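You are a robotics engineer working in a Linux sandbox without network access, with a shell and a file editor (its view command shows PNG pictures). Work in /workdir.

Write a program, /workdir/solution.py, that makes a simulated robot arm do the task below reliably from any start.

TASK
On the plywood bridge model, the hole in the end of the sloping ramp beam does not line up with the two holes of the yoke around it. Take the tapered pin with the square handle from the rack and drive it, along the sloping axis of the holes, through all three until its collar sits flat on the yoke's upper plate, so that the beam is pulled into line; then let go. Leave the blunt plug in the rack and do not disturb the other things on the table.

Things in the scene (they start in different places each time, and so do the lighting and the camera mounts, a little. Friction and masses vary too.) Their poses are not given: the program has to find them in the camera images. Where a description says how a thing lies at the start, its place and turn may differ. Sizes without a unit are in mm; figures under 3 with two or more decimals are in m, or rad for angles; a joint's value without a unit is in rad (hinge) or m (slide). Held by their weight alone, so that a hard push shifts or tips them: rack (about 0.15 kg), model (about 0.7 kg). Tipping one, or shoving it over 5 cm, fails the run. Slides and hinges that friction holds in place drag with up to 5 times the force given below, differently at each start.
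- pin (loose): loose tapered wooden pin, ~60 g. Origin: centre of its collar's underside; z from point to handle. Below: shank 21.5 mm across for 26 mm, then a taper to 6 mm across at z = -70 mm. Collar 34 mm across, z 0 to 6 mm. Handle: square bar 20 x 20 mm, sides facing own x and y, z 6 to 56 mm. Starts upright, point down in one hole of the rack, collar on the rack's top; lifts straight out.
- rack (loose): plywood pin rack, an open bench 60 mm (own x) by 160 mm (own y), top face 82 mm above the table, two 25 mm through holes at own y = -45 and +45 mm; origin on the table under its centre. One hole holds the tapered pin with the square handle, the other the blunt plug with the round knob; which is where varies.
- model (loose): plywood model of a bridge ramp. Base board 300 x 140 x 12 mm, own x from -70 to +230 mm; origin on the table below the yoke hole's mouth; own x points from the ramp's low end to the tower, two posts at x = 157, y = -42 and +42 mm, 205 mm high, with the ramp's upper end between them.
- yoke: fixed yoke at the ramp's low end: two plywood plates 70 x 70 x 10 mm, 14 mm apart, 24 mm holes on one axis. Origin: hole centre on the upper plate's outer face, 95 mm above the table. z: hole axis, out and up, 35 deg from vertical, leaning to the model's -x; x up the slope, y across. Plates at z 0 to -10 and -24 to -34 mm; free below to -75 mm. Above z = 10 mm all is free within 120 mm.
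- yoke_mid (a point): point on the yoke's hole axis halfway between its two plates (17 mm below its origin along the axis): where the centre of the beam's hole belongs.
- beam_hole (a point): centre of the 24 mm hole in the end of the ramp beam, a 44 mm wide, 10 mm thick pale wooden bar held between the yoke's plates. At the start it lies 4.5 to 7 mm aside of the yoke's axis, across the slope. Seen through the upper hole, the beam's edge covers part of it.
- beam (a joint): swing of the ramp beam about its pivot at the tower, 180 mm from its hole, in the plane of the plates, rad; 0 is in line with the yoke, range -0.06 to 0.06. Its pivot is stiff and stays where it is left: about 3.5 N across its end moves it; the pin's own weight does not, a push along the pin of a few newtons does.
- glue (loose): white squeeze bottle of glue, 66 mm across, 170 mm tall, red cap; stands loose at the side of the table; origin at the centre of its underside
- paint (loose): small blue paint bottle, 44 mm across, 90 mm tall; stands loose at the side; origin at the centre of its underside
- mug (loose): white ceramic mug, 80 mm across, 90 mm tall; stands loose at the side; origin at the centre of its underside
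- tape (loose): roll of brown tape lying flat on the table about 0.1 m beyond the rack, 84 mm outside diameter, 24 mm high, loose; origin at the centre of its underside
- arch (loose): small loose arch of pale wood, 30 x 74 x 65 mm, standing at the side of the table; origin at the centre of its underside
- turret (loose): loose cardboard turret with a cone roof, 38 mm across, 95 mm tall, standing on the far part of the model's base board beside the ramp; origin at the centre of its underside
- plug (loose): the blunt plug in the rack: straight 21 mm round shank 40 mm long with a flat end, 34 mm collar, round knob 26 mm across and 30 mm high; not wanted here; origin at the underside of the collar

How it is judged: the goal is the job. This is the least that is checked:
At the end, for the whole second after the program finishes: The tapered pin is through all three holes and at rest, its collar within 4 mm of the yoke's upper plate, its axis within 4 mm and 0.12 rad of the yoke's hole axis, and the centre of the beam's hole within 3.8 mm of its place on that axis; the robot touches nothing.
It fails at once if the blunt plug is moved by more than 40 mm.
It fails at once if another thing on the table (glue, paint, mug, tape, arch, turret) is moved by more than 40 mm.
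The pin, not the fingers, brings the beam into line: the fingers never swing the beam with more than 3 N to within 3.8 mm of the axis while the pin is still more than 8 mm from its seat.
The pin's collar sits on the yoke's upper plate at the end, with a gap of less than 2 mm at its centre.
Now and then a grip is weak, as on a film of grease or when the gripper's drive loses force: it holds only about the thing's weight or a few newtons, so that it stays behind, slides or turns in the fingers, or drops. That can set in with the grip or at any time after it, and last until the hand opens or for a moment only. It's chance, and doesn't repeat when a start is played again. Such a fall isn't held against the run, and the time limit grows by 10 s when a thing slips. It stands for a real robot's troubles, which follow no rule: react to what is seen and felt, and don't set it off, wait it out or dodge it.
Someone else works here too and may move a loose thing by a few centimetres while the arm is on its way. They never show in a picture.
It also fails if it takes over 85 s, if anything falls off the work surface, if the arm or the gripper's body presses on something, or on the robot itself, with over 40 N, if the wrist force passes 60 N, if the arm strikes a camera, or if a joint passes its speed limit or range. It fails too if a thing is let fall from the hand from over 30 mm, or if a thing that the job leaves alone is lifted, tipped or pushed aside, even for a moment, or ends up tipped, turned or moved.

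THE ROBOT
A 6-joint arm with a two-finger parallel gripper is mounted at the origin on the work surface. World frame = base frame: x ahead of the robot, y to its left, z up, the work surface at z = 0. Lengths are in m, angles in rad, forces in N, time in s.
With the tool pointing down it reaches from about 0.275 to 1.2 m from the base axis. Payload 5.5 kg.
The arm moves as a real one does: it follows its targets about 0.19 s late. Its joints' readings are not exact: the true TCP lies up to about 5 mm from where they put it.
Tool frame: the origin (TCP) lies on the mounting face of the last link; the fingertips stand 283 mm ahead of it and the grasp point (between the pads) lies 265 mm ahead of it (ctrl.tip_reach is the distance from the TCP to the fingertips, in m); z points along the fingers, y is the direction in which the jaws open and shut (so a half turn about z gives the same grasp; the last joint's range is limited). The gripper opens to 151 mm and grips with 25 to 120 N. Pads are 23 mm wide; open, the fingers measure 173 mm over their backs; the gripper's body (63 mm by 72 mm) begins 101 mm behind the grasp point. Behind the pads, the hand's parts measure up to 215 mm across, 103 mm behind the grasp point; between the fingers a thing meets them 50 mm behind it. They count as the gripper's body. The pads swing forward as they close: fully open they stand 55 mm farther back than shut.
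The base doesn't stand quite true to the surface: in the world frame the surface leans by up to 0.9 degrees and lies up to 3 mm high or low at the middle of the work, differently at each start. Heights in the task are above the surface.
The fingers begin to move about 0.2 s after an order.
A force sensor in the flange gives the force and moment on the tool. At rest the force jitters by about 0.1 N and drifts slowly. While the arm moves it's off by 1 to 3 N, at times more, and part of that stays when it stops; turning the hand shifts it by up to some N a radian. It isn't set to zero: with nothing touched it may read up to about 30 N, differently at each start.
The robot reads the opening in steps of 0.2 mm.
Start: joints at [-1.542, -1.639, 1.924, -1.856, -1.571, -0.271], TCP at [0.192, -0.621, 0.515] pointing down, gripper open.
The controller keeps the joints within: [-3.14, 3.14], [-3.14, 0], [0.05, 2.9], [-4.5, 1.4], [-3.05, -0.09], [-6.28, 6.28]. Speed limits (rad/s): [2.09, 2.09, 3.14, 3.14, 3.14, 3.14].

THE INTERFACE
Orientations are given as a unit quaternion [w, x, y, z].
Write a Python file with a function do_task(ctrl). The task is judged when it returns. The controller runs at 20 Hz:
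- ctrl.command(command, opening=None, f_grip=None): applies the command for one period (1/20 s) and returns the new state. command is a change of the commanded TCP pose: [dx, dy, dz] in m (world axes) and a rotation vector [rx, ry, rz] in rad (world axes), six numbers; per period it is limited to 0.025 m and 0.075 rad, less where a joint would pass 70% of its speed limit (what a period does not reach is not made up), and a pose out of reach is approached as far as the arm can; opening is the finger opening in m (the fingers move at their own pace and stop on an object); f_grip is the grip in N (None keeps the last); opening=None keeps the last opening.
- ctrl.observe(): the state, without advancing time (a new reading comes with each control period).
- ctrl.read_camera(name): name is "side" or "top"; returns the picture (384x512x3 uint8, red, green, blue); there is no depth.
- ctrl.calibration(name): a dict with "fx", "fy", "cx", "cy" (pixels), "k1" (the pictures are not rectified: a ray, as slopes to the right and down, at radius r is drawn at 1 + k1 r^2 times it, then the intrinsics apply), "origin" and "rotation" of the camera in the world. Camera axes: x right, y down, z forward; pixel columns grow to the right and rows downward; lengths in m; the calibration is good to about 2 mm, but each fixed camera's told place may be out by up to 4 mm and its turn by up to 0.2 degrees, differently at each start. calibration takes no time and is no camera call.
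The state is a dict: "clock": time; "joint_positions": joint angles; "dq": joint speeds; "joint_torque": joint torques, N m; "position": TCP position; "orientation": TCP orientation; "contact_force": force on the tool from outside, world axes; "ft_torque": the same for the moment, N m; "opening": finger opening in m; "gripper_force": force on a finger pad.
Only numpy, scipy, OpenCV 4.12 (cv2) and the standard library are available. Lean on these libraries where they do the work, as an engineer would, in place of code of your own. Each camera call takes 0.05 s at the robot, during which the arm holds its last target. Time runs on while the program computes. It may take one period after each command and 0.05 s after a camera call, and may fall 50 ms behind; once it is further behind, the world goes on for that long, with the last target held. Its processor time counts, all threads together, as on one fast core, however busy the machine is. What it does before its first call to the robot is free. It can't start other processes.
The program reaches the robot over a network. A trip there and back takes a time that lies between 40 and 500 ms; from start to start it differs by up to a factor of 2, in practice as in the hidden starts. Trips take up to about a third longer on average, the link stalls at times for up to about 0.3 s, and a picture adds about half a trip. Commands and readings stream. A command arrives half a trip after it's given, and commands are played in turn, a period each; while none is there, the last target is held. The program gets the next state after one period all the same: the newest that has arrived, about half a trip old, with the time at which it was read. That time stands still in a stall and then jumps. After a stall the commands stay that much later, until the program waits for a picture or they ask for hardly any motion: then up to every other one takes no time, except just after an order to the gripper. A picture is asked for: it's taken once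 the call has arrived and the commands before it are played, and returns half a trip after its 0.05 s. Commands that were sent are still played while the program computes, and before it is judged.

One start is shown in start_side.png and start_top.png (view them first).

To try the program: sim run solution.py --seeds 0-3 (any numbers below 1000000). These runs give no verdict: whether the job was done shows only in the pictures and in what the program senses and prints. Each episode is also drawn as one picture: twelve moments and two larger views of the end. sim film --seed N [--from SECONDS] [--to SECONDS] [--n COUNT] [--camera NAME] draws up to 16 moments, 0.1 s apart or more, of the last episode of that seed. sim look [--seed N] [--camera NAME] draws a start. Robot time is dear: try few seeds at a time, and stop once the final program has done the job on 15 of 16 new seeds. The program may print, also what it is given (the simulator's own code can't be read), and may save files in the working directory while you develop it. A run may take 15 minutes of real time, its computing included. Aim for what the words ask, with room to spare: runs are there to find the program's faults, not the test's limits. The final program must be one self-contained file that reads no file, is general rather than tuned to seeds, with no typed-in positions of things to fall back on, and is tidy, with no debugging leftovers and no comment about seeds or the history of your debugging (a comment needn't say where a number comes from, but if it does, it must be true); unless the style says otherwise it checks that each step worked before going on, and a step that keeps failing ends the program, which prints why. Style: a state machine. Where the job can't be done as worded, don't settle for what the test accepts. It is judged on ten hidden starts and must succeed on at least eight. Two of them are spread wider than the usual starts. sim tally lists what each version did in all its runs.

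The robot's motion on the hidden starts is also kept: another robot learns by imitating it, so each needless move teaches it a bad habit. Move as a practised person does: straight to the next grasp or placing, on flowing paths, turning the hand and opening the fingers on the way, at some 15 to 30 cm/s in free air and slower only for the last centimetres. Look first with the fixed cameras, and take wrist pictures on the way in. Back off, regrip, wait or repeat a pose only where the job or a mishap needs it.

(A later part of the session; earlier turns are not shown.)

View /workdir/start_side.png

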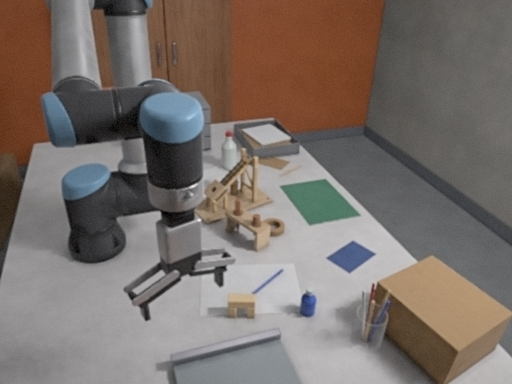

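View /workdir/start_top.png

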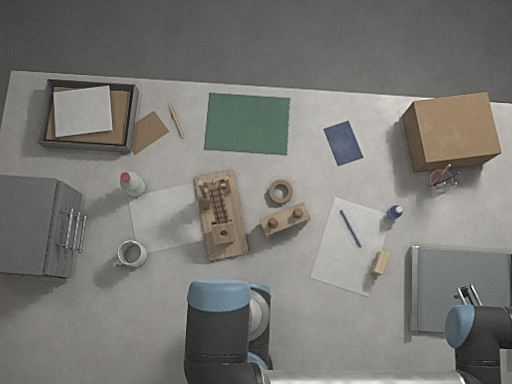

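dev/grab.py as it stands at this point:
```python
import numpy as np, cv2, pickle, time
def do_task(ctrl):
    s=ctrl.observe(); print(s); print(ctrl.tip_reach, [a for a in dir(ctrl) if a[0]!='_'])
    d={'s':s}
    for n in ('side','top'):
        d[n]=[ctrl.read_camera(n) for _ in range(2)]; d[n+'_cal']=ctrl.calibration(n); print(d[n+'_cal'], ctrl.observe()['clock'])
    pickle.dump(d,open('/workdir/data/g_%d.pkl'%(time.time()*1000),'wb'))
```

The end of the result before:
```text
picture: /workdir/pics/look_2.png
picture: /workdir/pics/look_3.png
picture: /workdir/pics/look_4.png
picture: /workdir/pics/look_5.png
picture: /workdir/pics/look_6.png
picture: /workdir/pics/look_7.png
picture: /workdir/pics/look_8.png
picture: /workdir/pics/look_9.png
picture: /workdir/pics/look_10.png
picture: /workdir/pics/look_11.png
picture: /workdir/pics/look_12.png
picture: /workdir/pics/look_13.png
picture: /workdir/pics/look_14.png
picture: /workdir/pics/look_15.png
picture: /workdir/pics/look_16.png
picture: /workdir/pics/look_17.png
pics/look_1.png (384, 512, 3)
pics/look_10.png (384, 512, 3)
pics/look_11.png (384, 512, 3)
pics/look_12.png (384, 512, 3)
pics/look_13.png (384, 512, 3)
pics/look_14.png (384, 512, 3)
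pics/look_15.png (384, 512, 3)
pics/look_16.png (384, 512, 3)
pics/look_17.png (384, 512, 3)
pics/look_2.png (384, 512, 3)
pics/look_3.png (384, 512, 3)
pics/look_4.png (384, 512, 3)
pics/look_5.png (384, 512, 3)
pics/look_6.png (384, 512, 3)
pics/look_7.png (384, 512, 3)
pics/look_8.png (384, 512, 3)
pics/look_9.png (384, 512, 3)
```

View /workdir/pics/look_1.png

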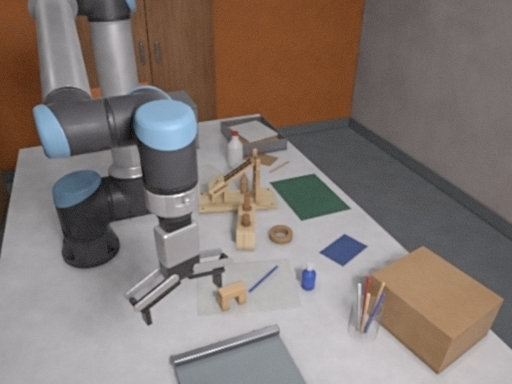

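```bash
cd /workdir; python3 -c "
import cv2
T=[cv2.resize(cv2.imread(f'pics/look_{i}.png')[130:310,150:370],None,fx=2.2,fy=2.2,interpolation=cv2.INTER_CUBIC) for i in range(2,18,2)]
S=[cv2.resize(cv2.imread(f'pics/look_{i}.png')[110:290,130:350],None,fx=2.2,fy=2.2,interpolation=cv2.INTER_CUBIC) for i in range(3,18,2)]
cv2.imwrite('dev/z.png',cv2.vconcat([cv2.hconcat(T[:4]),cv2.hconcat(S[:4]),cv2.hconcat(T[4:]),cv2.hconcat(S[4:])]))"
```

View /workdir/dev/z.png

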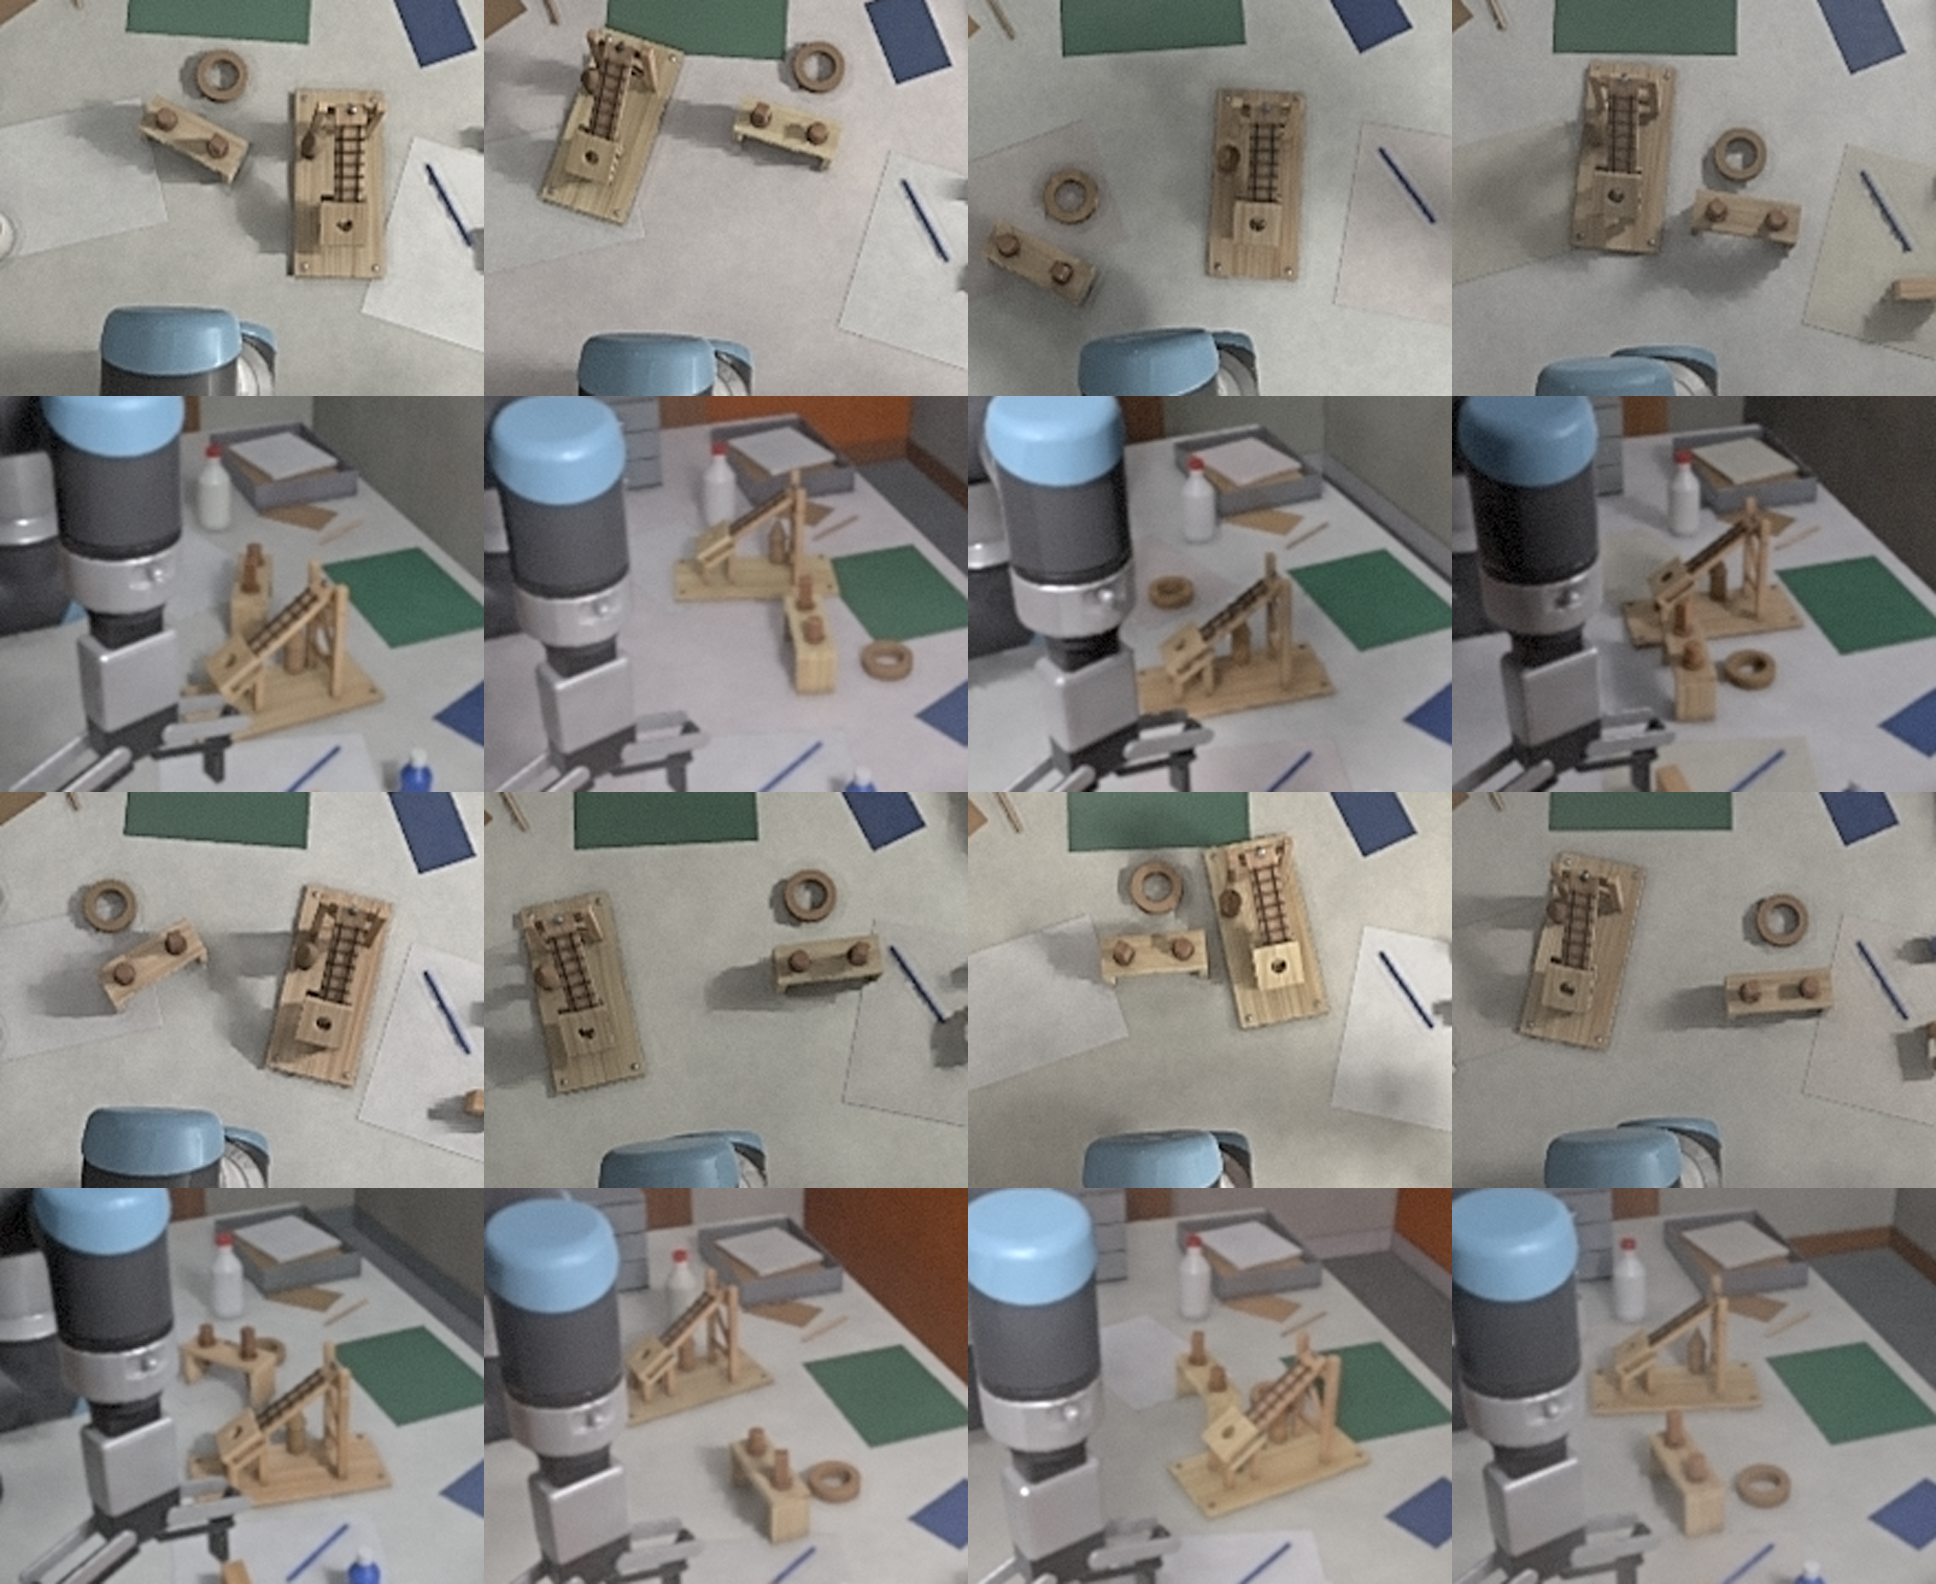

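```bash
cd /workdir; rm data/*; cat > dev/grab.py <<'E'
import numpy as np, cv2, pickle, time
def do_task(ctrl):
    d={'s':ctrl.observe()}
    for n in ('side','top'):
        d[n]=[ctrl.read_camera(n) for _ in range(2)]; d[n+'_cal']=ctrl.calibration(n)
    k='%d'%(abs(d['top_cal']['origin'][0])*1e7)
    print(k, ctrl.observe()['clock'])
    pickle.dump(d,open('/workdir/data/g_%s.pkl'%k,'wb'))
E
sim run dev/grab.py --seeds 0-11 | tee dev/grab.log | grep -v peaks; sim film --seed 0 --n 1;  ls pics
```

```text
seed 0: ran (3.28 s)
  printed:
    1892702 1.8417
seed 1: ran (3.21 s)
  printed:
    1959049 1.7667
seed 2: ran (2.85 s)
  printed:
    1787562 1.4417
seed 3: ran (4.12 s)
  printed:
    1702299 2.6083
seed 4: ran (3.51 s)
  printed:
    1901648 2.0417
seed 5: ran (3.35 s)
  printed:
    1831872 1.9
seed 6: ran (3.48 s)
  printed:
    2297039 2.0333
seed 7: ran (3.75 s)
  printed:
    1587081 2.2667
seed 8: ran (4.15 s)
  printed:
    2139966 2.625
seed 9: ran (3.6 s)
  printed:
    1998297 2.125
seed 10: ran (3.28 s)
  printed:
    2276563 1.85
seed 11: ran (3.72 s)
  printed:
    1703850 2.225
12 run
picture: /workdir/pics/part_0_0.png
look_1.png
look_10.png
look_11.png
look_12.png
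look_13.png
look_14.png
look_15.png
look_16.png
look_17.png
look_2.png
look_3.png
look_4.png
look_5.png
look_6.png
look_7.png
look_8.png
look_9.png
part_0_0.png
```

```bash
cd /workdir; cat > dev/common.py <<'E'
import numpy as np, cv2, pickle, re, sys
sys.path.insert(0,'/workdir')
ids=re.findall(r'seed (\d+):.*\n.*\n\s+(\d+)',open('/workdir/dev/grab.log').read().replace('  peaks','')) or []
txt=open('/workdir/dev/grab.log').read()
ids=re.findall(r'^    (\d+) ',txt,re.M)
G=[pickle.load(open('/workdir/data/g_%s.pkl'%k,'rb')) for k in ids]
def show(ims,cols,path='/workdir/dev/z.png'):
    ims=list(ims)
    while len(ims)%cols: ims.append(np.zeros_like(ims[0]))
    m=np.vstack([np.hstack(ims[i:i+cols]) for i in range(0,len(ims),cols)])
    cv2.imwrite(path,np.clip(m,0,255).astype(np.uint8)[...,::-1])
def crop(im,c,h,z):
    p=cv2.getRectSubPix(im.astype(np.float32),(2*h+1,2*h+1),(float(round(c[0])),float(round(c[1]))))
    return cv2.resize(p,None,fx=z,fy=z,interpolation=cv2.INTER_CUBIC)
E
cat > dev/v.py <<'E'
from common import *
print(len(G))
ims=[]
for s,ct,cs in [(3,(305,210),(265,228)),(7,(305,215),(260,230)),(9,(285,195),(255,215))]:
    g=G[s]
    ims+=[crop(np.mean(g['top'],0),ct,52,7)*1.3,crop(np.mean(g['side'],0),cs,52,7)*1.3]
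show(ims[0::2]+ims[1::2],3)
for g in G[:3]: print(np.std(g['top'][0].astype(float)-g['top'][1],axis=(0,1))/1.41,np.std(g['side'][0].astype(float)-g['side'][1],axis=(0,1))/1.41, g['top'][0].mean(),g['top'][1].mean())
E
cd dev; python3 v.py
```

View /workdir/dev/z.png

View /workdir/pics/part_0_0.png

```text
12
[2.1714649  2.17225608 2.16826463] [2.0836317  2.09177235 2.09068606] 132.9350331624349 132.93568759494357
[2.2429817  2.24521197 2.2414132 ] [2.05687778 2.06134873 2.05739719] 130.83100043402777 130.8304189046224
[2.35914018 2.35957171 2.35600623] [1.98215617 1.98888709 1.99185728] 112.4134029812283 112.4131096733941
```

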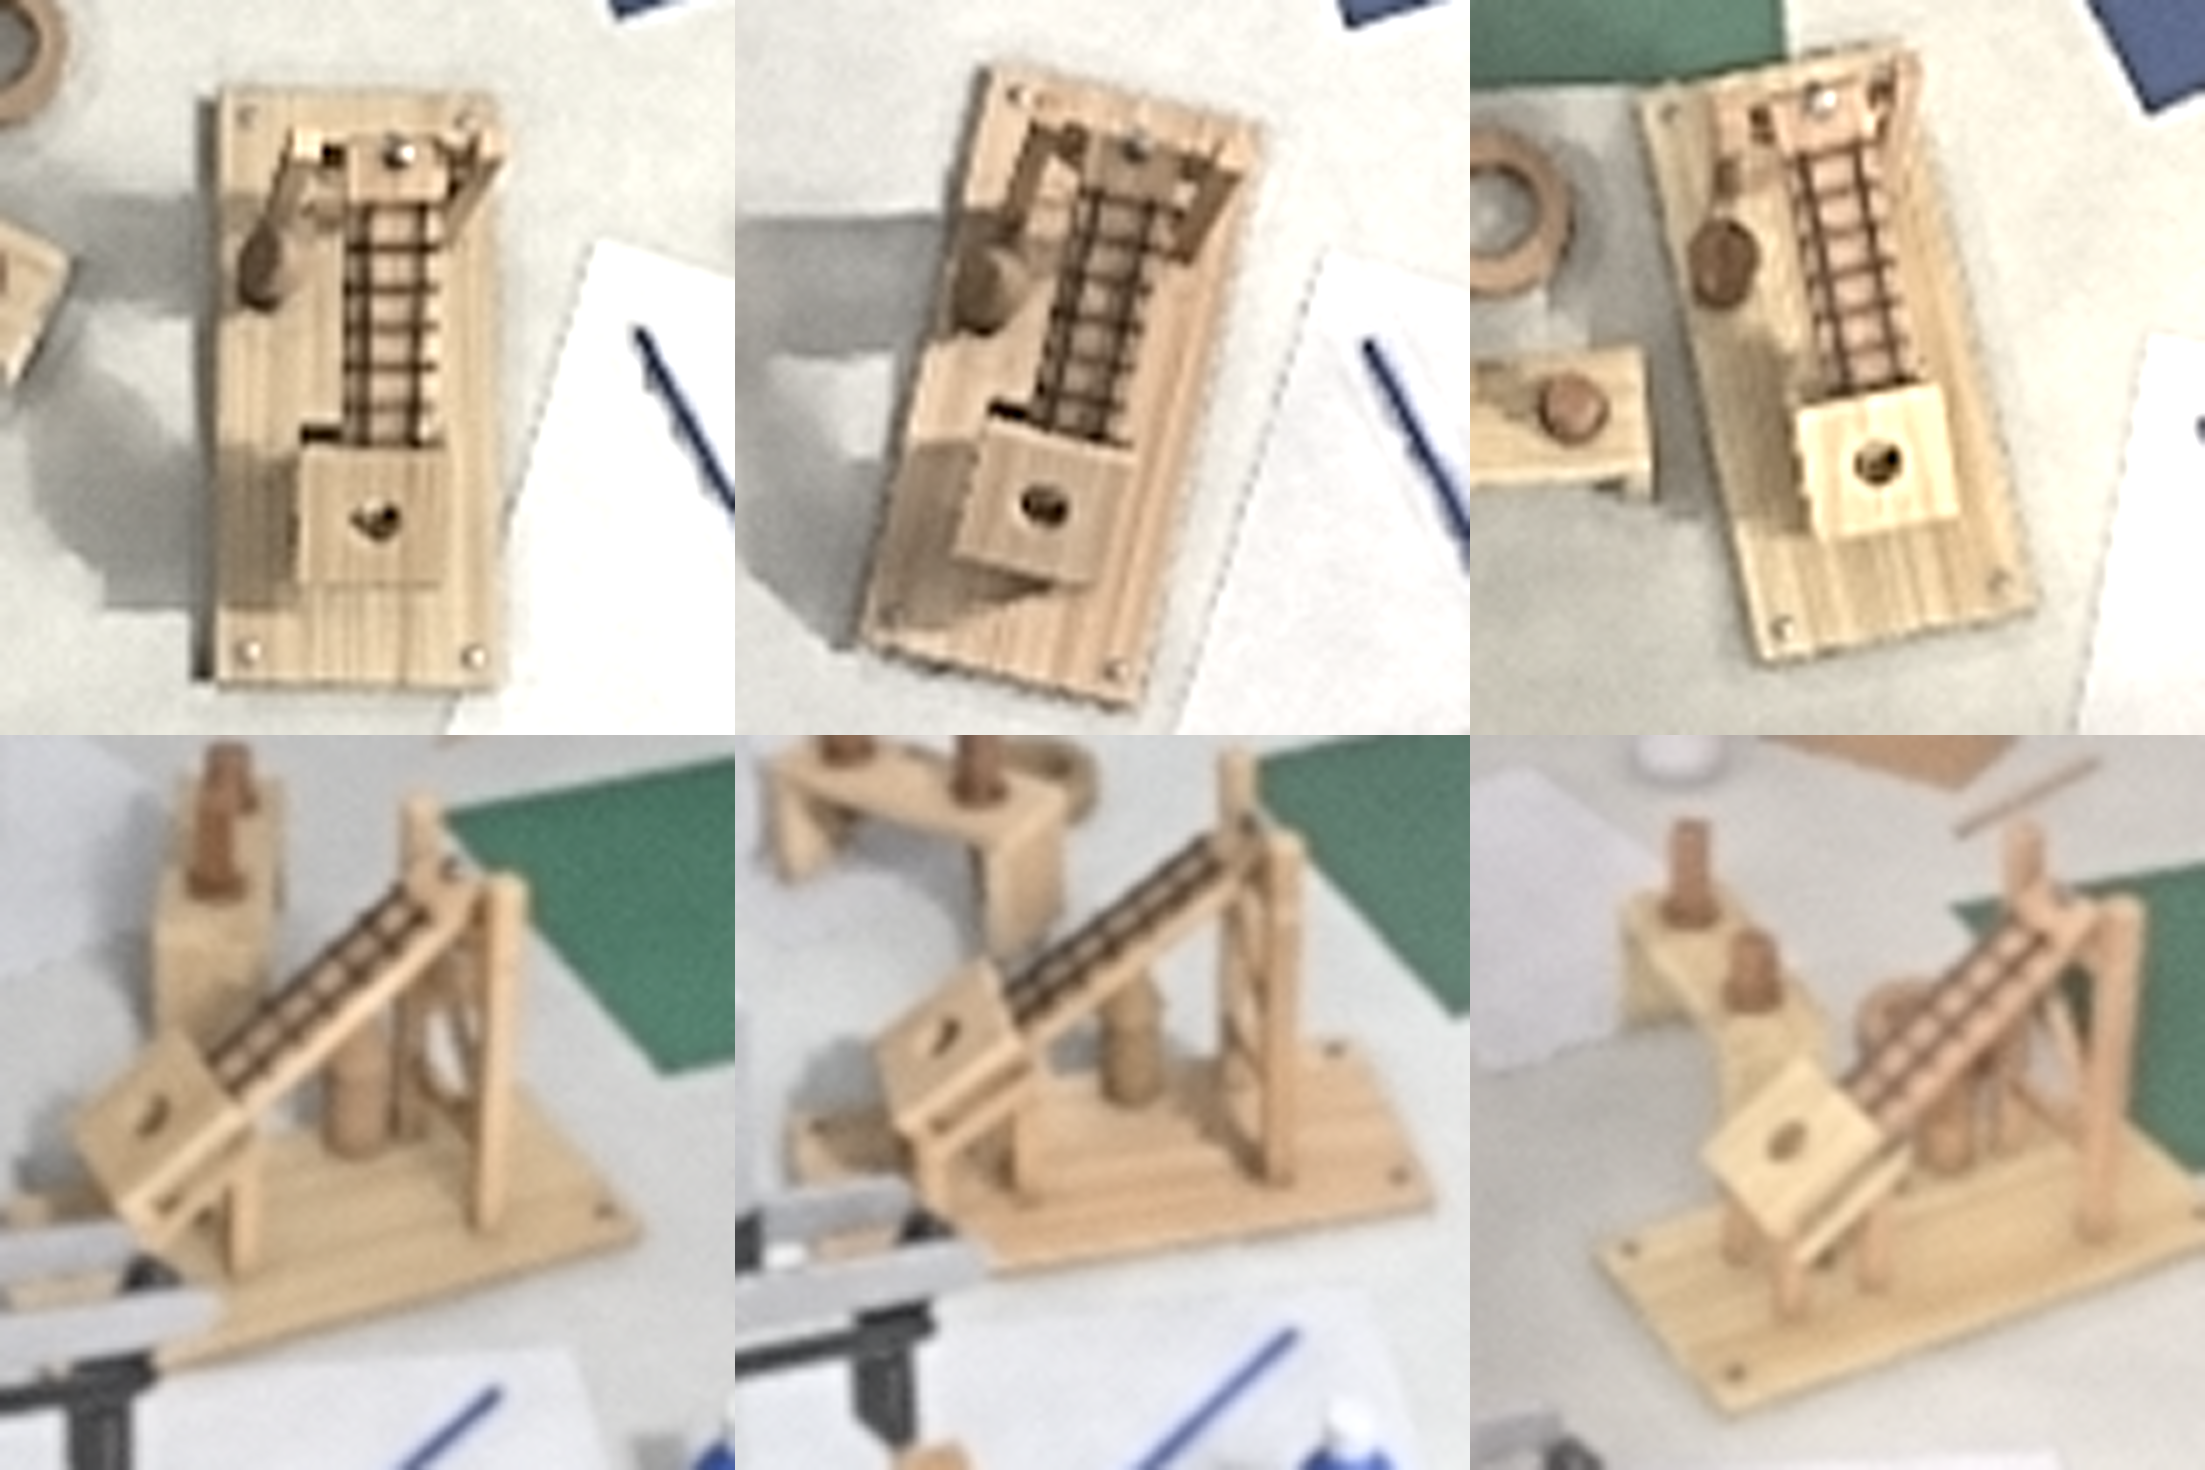

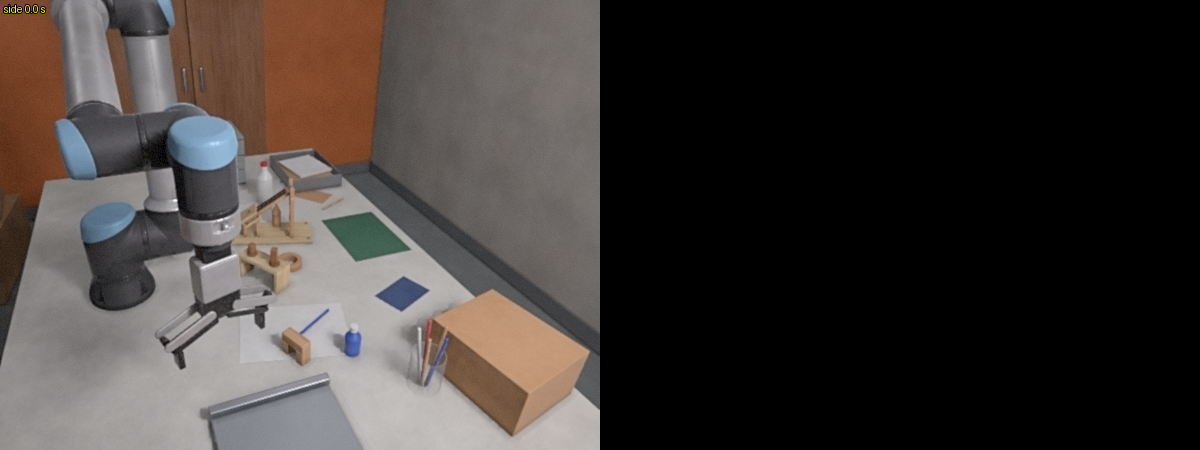

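```bash
cd /workdir/dev; cat > v.py <<'E'
from common import *
ims=[]
for k,s,c in [('top',3,(268,205)),('side',3,(258,215)),('top',9,(258,195)),('side',9,(255,215))]:
    im=G[s][k][0].astype(np.float32)
    L=np.log(im+4); u=L[...,0]-L[...,1]; v=L[...,1]-L[...,2]
    g=lambda a: np.dstack([a]*3)
    ims+=[crop(x,c,60,4) for x in (im*1.2,g(u*450+30),g(v*450+30),g((im[...,0]-im[...,2])*3+30))]
show(ims,4)
a=G[0]['top'][0].astype(float)-G[0]['top'][1]; print(np.corrcoef(a.reshape(-1,3).T))
for k in ('top','side'): print(G[3][k][0][200:206,290:300,0].astype(int)-G[3][k][0][200:206,290:300,2])
E
python3 v.py
```

View /workdir/dev/z.png

```text
[[1.         0.98008883 0.97904262]
 [0.98008883 1.         0.98050293]
 [0.97904262 0.98050293 1.        ]]
[[28 29 32 35 39 41 44 45 46 45]
 [29 31 33 35 39 42 44 46 46 45]
 [33 34 35 37 40 42 44 45 47 45]
 [36 37 38 40 42 44 45 46 47 45]
 [41 41 41 43 44 45 45 47 47 46]
 [43 43 44 44 44 46 46 47 46 46]]
[[ -4 -13 -16 -18 -17 -18 -18 -18 -18 -18]
 [ -5 -11 -15 -18 -18 -18 -18 -18 -18 -18]
 [ -3 -11 -15 -17 -18 -18 -18 -18 -18 -19]
 [ -4 -10 -14 -17 -17 -18 -18 -18 -18 -18]
 [ -1  -9 -13 -15 -17 -18 -18 -18 -19 -19]
 [ -1  -7 -11 -14 -17 -17 -18 -19 -19 -19]]
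```

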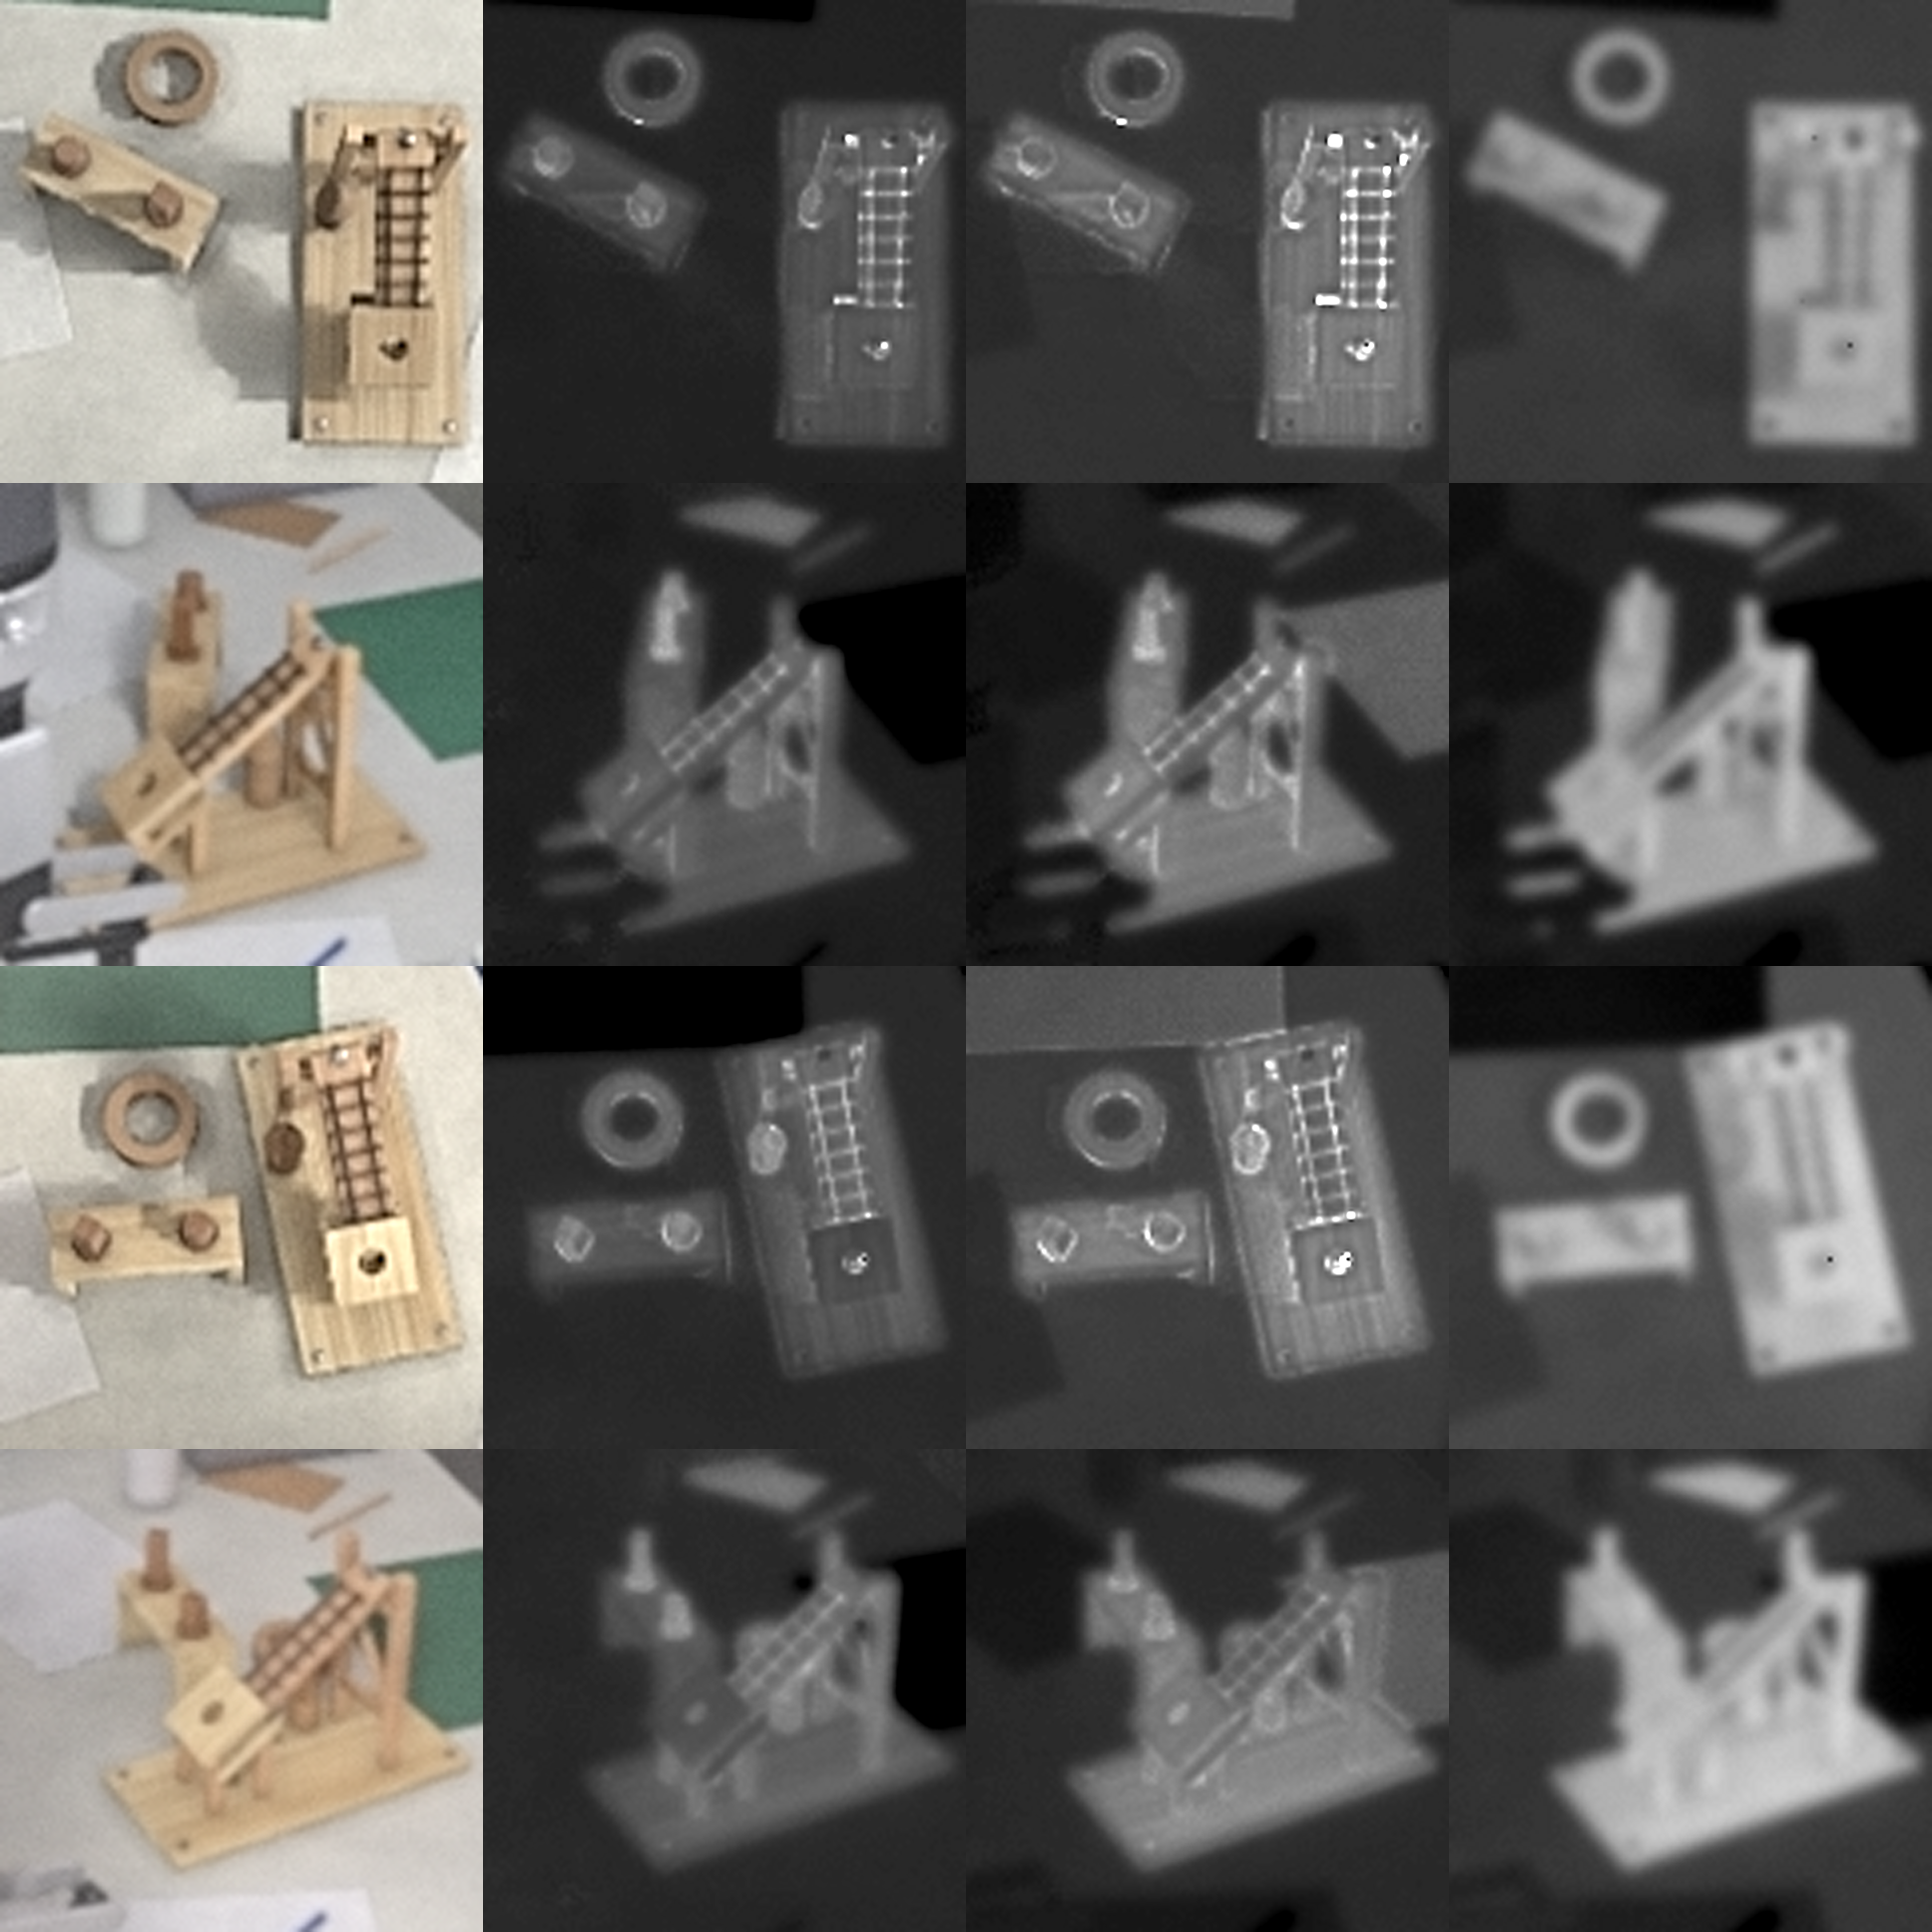

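```bash
cd /workdir/dev; cat > vis0.py <<'E'
import numpy as np, cv2
from scipy.spatial.transform import Rotation as Rot
cv2.setNumThreads(1)
def rot_z(a): return Rot.from_rotvec([0,0,a]).as_matrix()
def rot_y(a): return Rot.from_rotvec([0,a,0]).as_matrix()
class Camera:
    def __init__(s,c):
        s.f=np.array([c['fx'],c['fy']]); s.c=np.array([c['cx'],c['cy']]); s.k1=c['k1']
        s.origin=np.array(c['origin']); s.R=Rot.from_quat(c['rotation'],scalar_first=True).as_matrix()
    def project(s,P):
        q=(np.asarray(P)-s.origin)@s.R; n=q[...,:2]/q[...,2:]
        return n*(1+s.k1*(n*n).sum(-1,keepdims=True))*s.f+s.c
def rect(cam,im,P):
    u=cam.project(P).astype(np.float32); return cv2.remap(im,u[...,0],u[...,1],cv2.INTER_CUBIC)
def coarse(cam,im,z,size,cell=.004):
    im=im.astype(np.float32); w=im[...,0]-im[...,2]
    X,Y=np.meshgrid(np.arange(.2,1.05,cell),np.arange(-.6,.6,cell),indexing='ij')
    w=rect(cam,w,np.dstack([X,Y,X*0+z])); w=np.clip((w-np.median(w)-4)/20,0,1)
    n=int(np.hypot(*size)/2/cell)+6; a,b=np.meshgrid(*[np.arange(-n,n+1)*cell]*2,indexing='ij'); best=(-9,)
    for t in np.radians(np.arange(-90,90,3)):
        d=np.maximum(abs(a*np.cos(t)+b*np.sin(t))-size[0]/2,abs(-a*np.sin(t)+b*np.cos(t))-size[1]/2)
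        i=(d<0)*1.;o=(d>0)*(d<.016)*1.
        r=cv2.filter2D(w,-1,(i/i.sum()-o/o.sum()).astype(np.float32)); k=np.unravel_index(r.argmax(),r.shape)
        if r[k]>best[0]: best=(r[k],X[k],Y[k],t)
    return best
E
cat > v.py <<'E'
from common import *; from vis0 import *
ims=[];ims2=[]
for g in G:
    cam=Camera(g['top_cal']); im=np.mean(g['top'],0).astype(np.float32)
    m=coarse(cam,im,.012,(.3,.14)); r=coarse(cam,im,.075,(.066,.16)); 
    R=rot_z(m[3]); o=np.array([m[1],m[2],0])-R[:,0]*.08
    print(o.round(3),np.round(m,3),np.round(r,3))
    a,b=np.meshgrid(np.arange(-.07,.07,.0005),np.arange(.23,-.06,-.0005))
    Ry=R@rot_y(-np.radians(35))
    ims.append(rect(cam,im,o+[0,0,.095]+np.dstack([b,-a,a*0-.012])@Ry.T)*1.3)
    a,b=np.meshgrid(np.arange(-.1,.1,.0004),np.arange(.06,-.06,-.0004))
    ims2.append(rect(cam,im,np.array([r[1],r[2],.082])+np.dstack([b,-a,a*0])@rot_z(r[3]).T)*1.3)
show(ims,6); show(ims2,3,'z2.png')
E
python3 v.py
```

View /workdir/dev/z.png

View /workdir/dev/z2.png

```text
[0.452 0.189 0.   ] [ 0.78   0.528  0.164 -0.314] [ 0.826  0.424 -0.096  0.576]
[ 0.439 -0.201  0.   ] [ 0.735  0.516 -0.18   0.262] [0.829 0.56  0.064 0.   ]
[0.491 0.129 0.   ] [ 0.799  0.568  0.108 -0.262] [ 0.817  0.528 -0.108 -0.419]
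[ 0.436 -0.168  0.   ] [ 0.811  0.516 -0.164  0.052] [ 0.819  0.56   0.068 -0.419]
[0.531 0.189 0.   ] [ 0.819  0.608  0.168 -0.262] [ 0.793  0.608 -0.108 -0.209]
[ 0.429 -0.087  0.   ] [ 0.813  0.508 -0.1   -0.157] [ 0.757  0.404  0.244 -0.524]
[0.492 0.076 0.   ] [ 0.734  0.572  0.072 -0.052] [ 0.799  0.468 -0.116 -0.157]
[ 0.441 -0.139  0.   ] [ 0.796  0.52  -0.152 -0.157] [0.83  0.52  0.124 0.628]
[0.429 0.179 0.   ] [0.775 0.508 0.192 0.157] [ 0.71   0.524 -0.192  0.052]
[ 0.521 -0.129  0.   ] [ 0.796  0.6   -0.116  0.157] [0.85  0.556 0.06  0.   ]
[0.462 0.157 0.   ] [ 0.757  0.54   0.14  -0.209] [ 0.783  0.464 -0.168  0.052]
[0.383 0.169 0.   ] [ 0.83   0.46   0.148 -0.262] [ 0.825  0.54  -0.132 -0.471]
```

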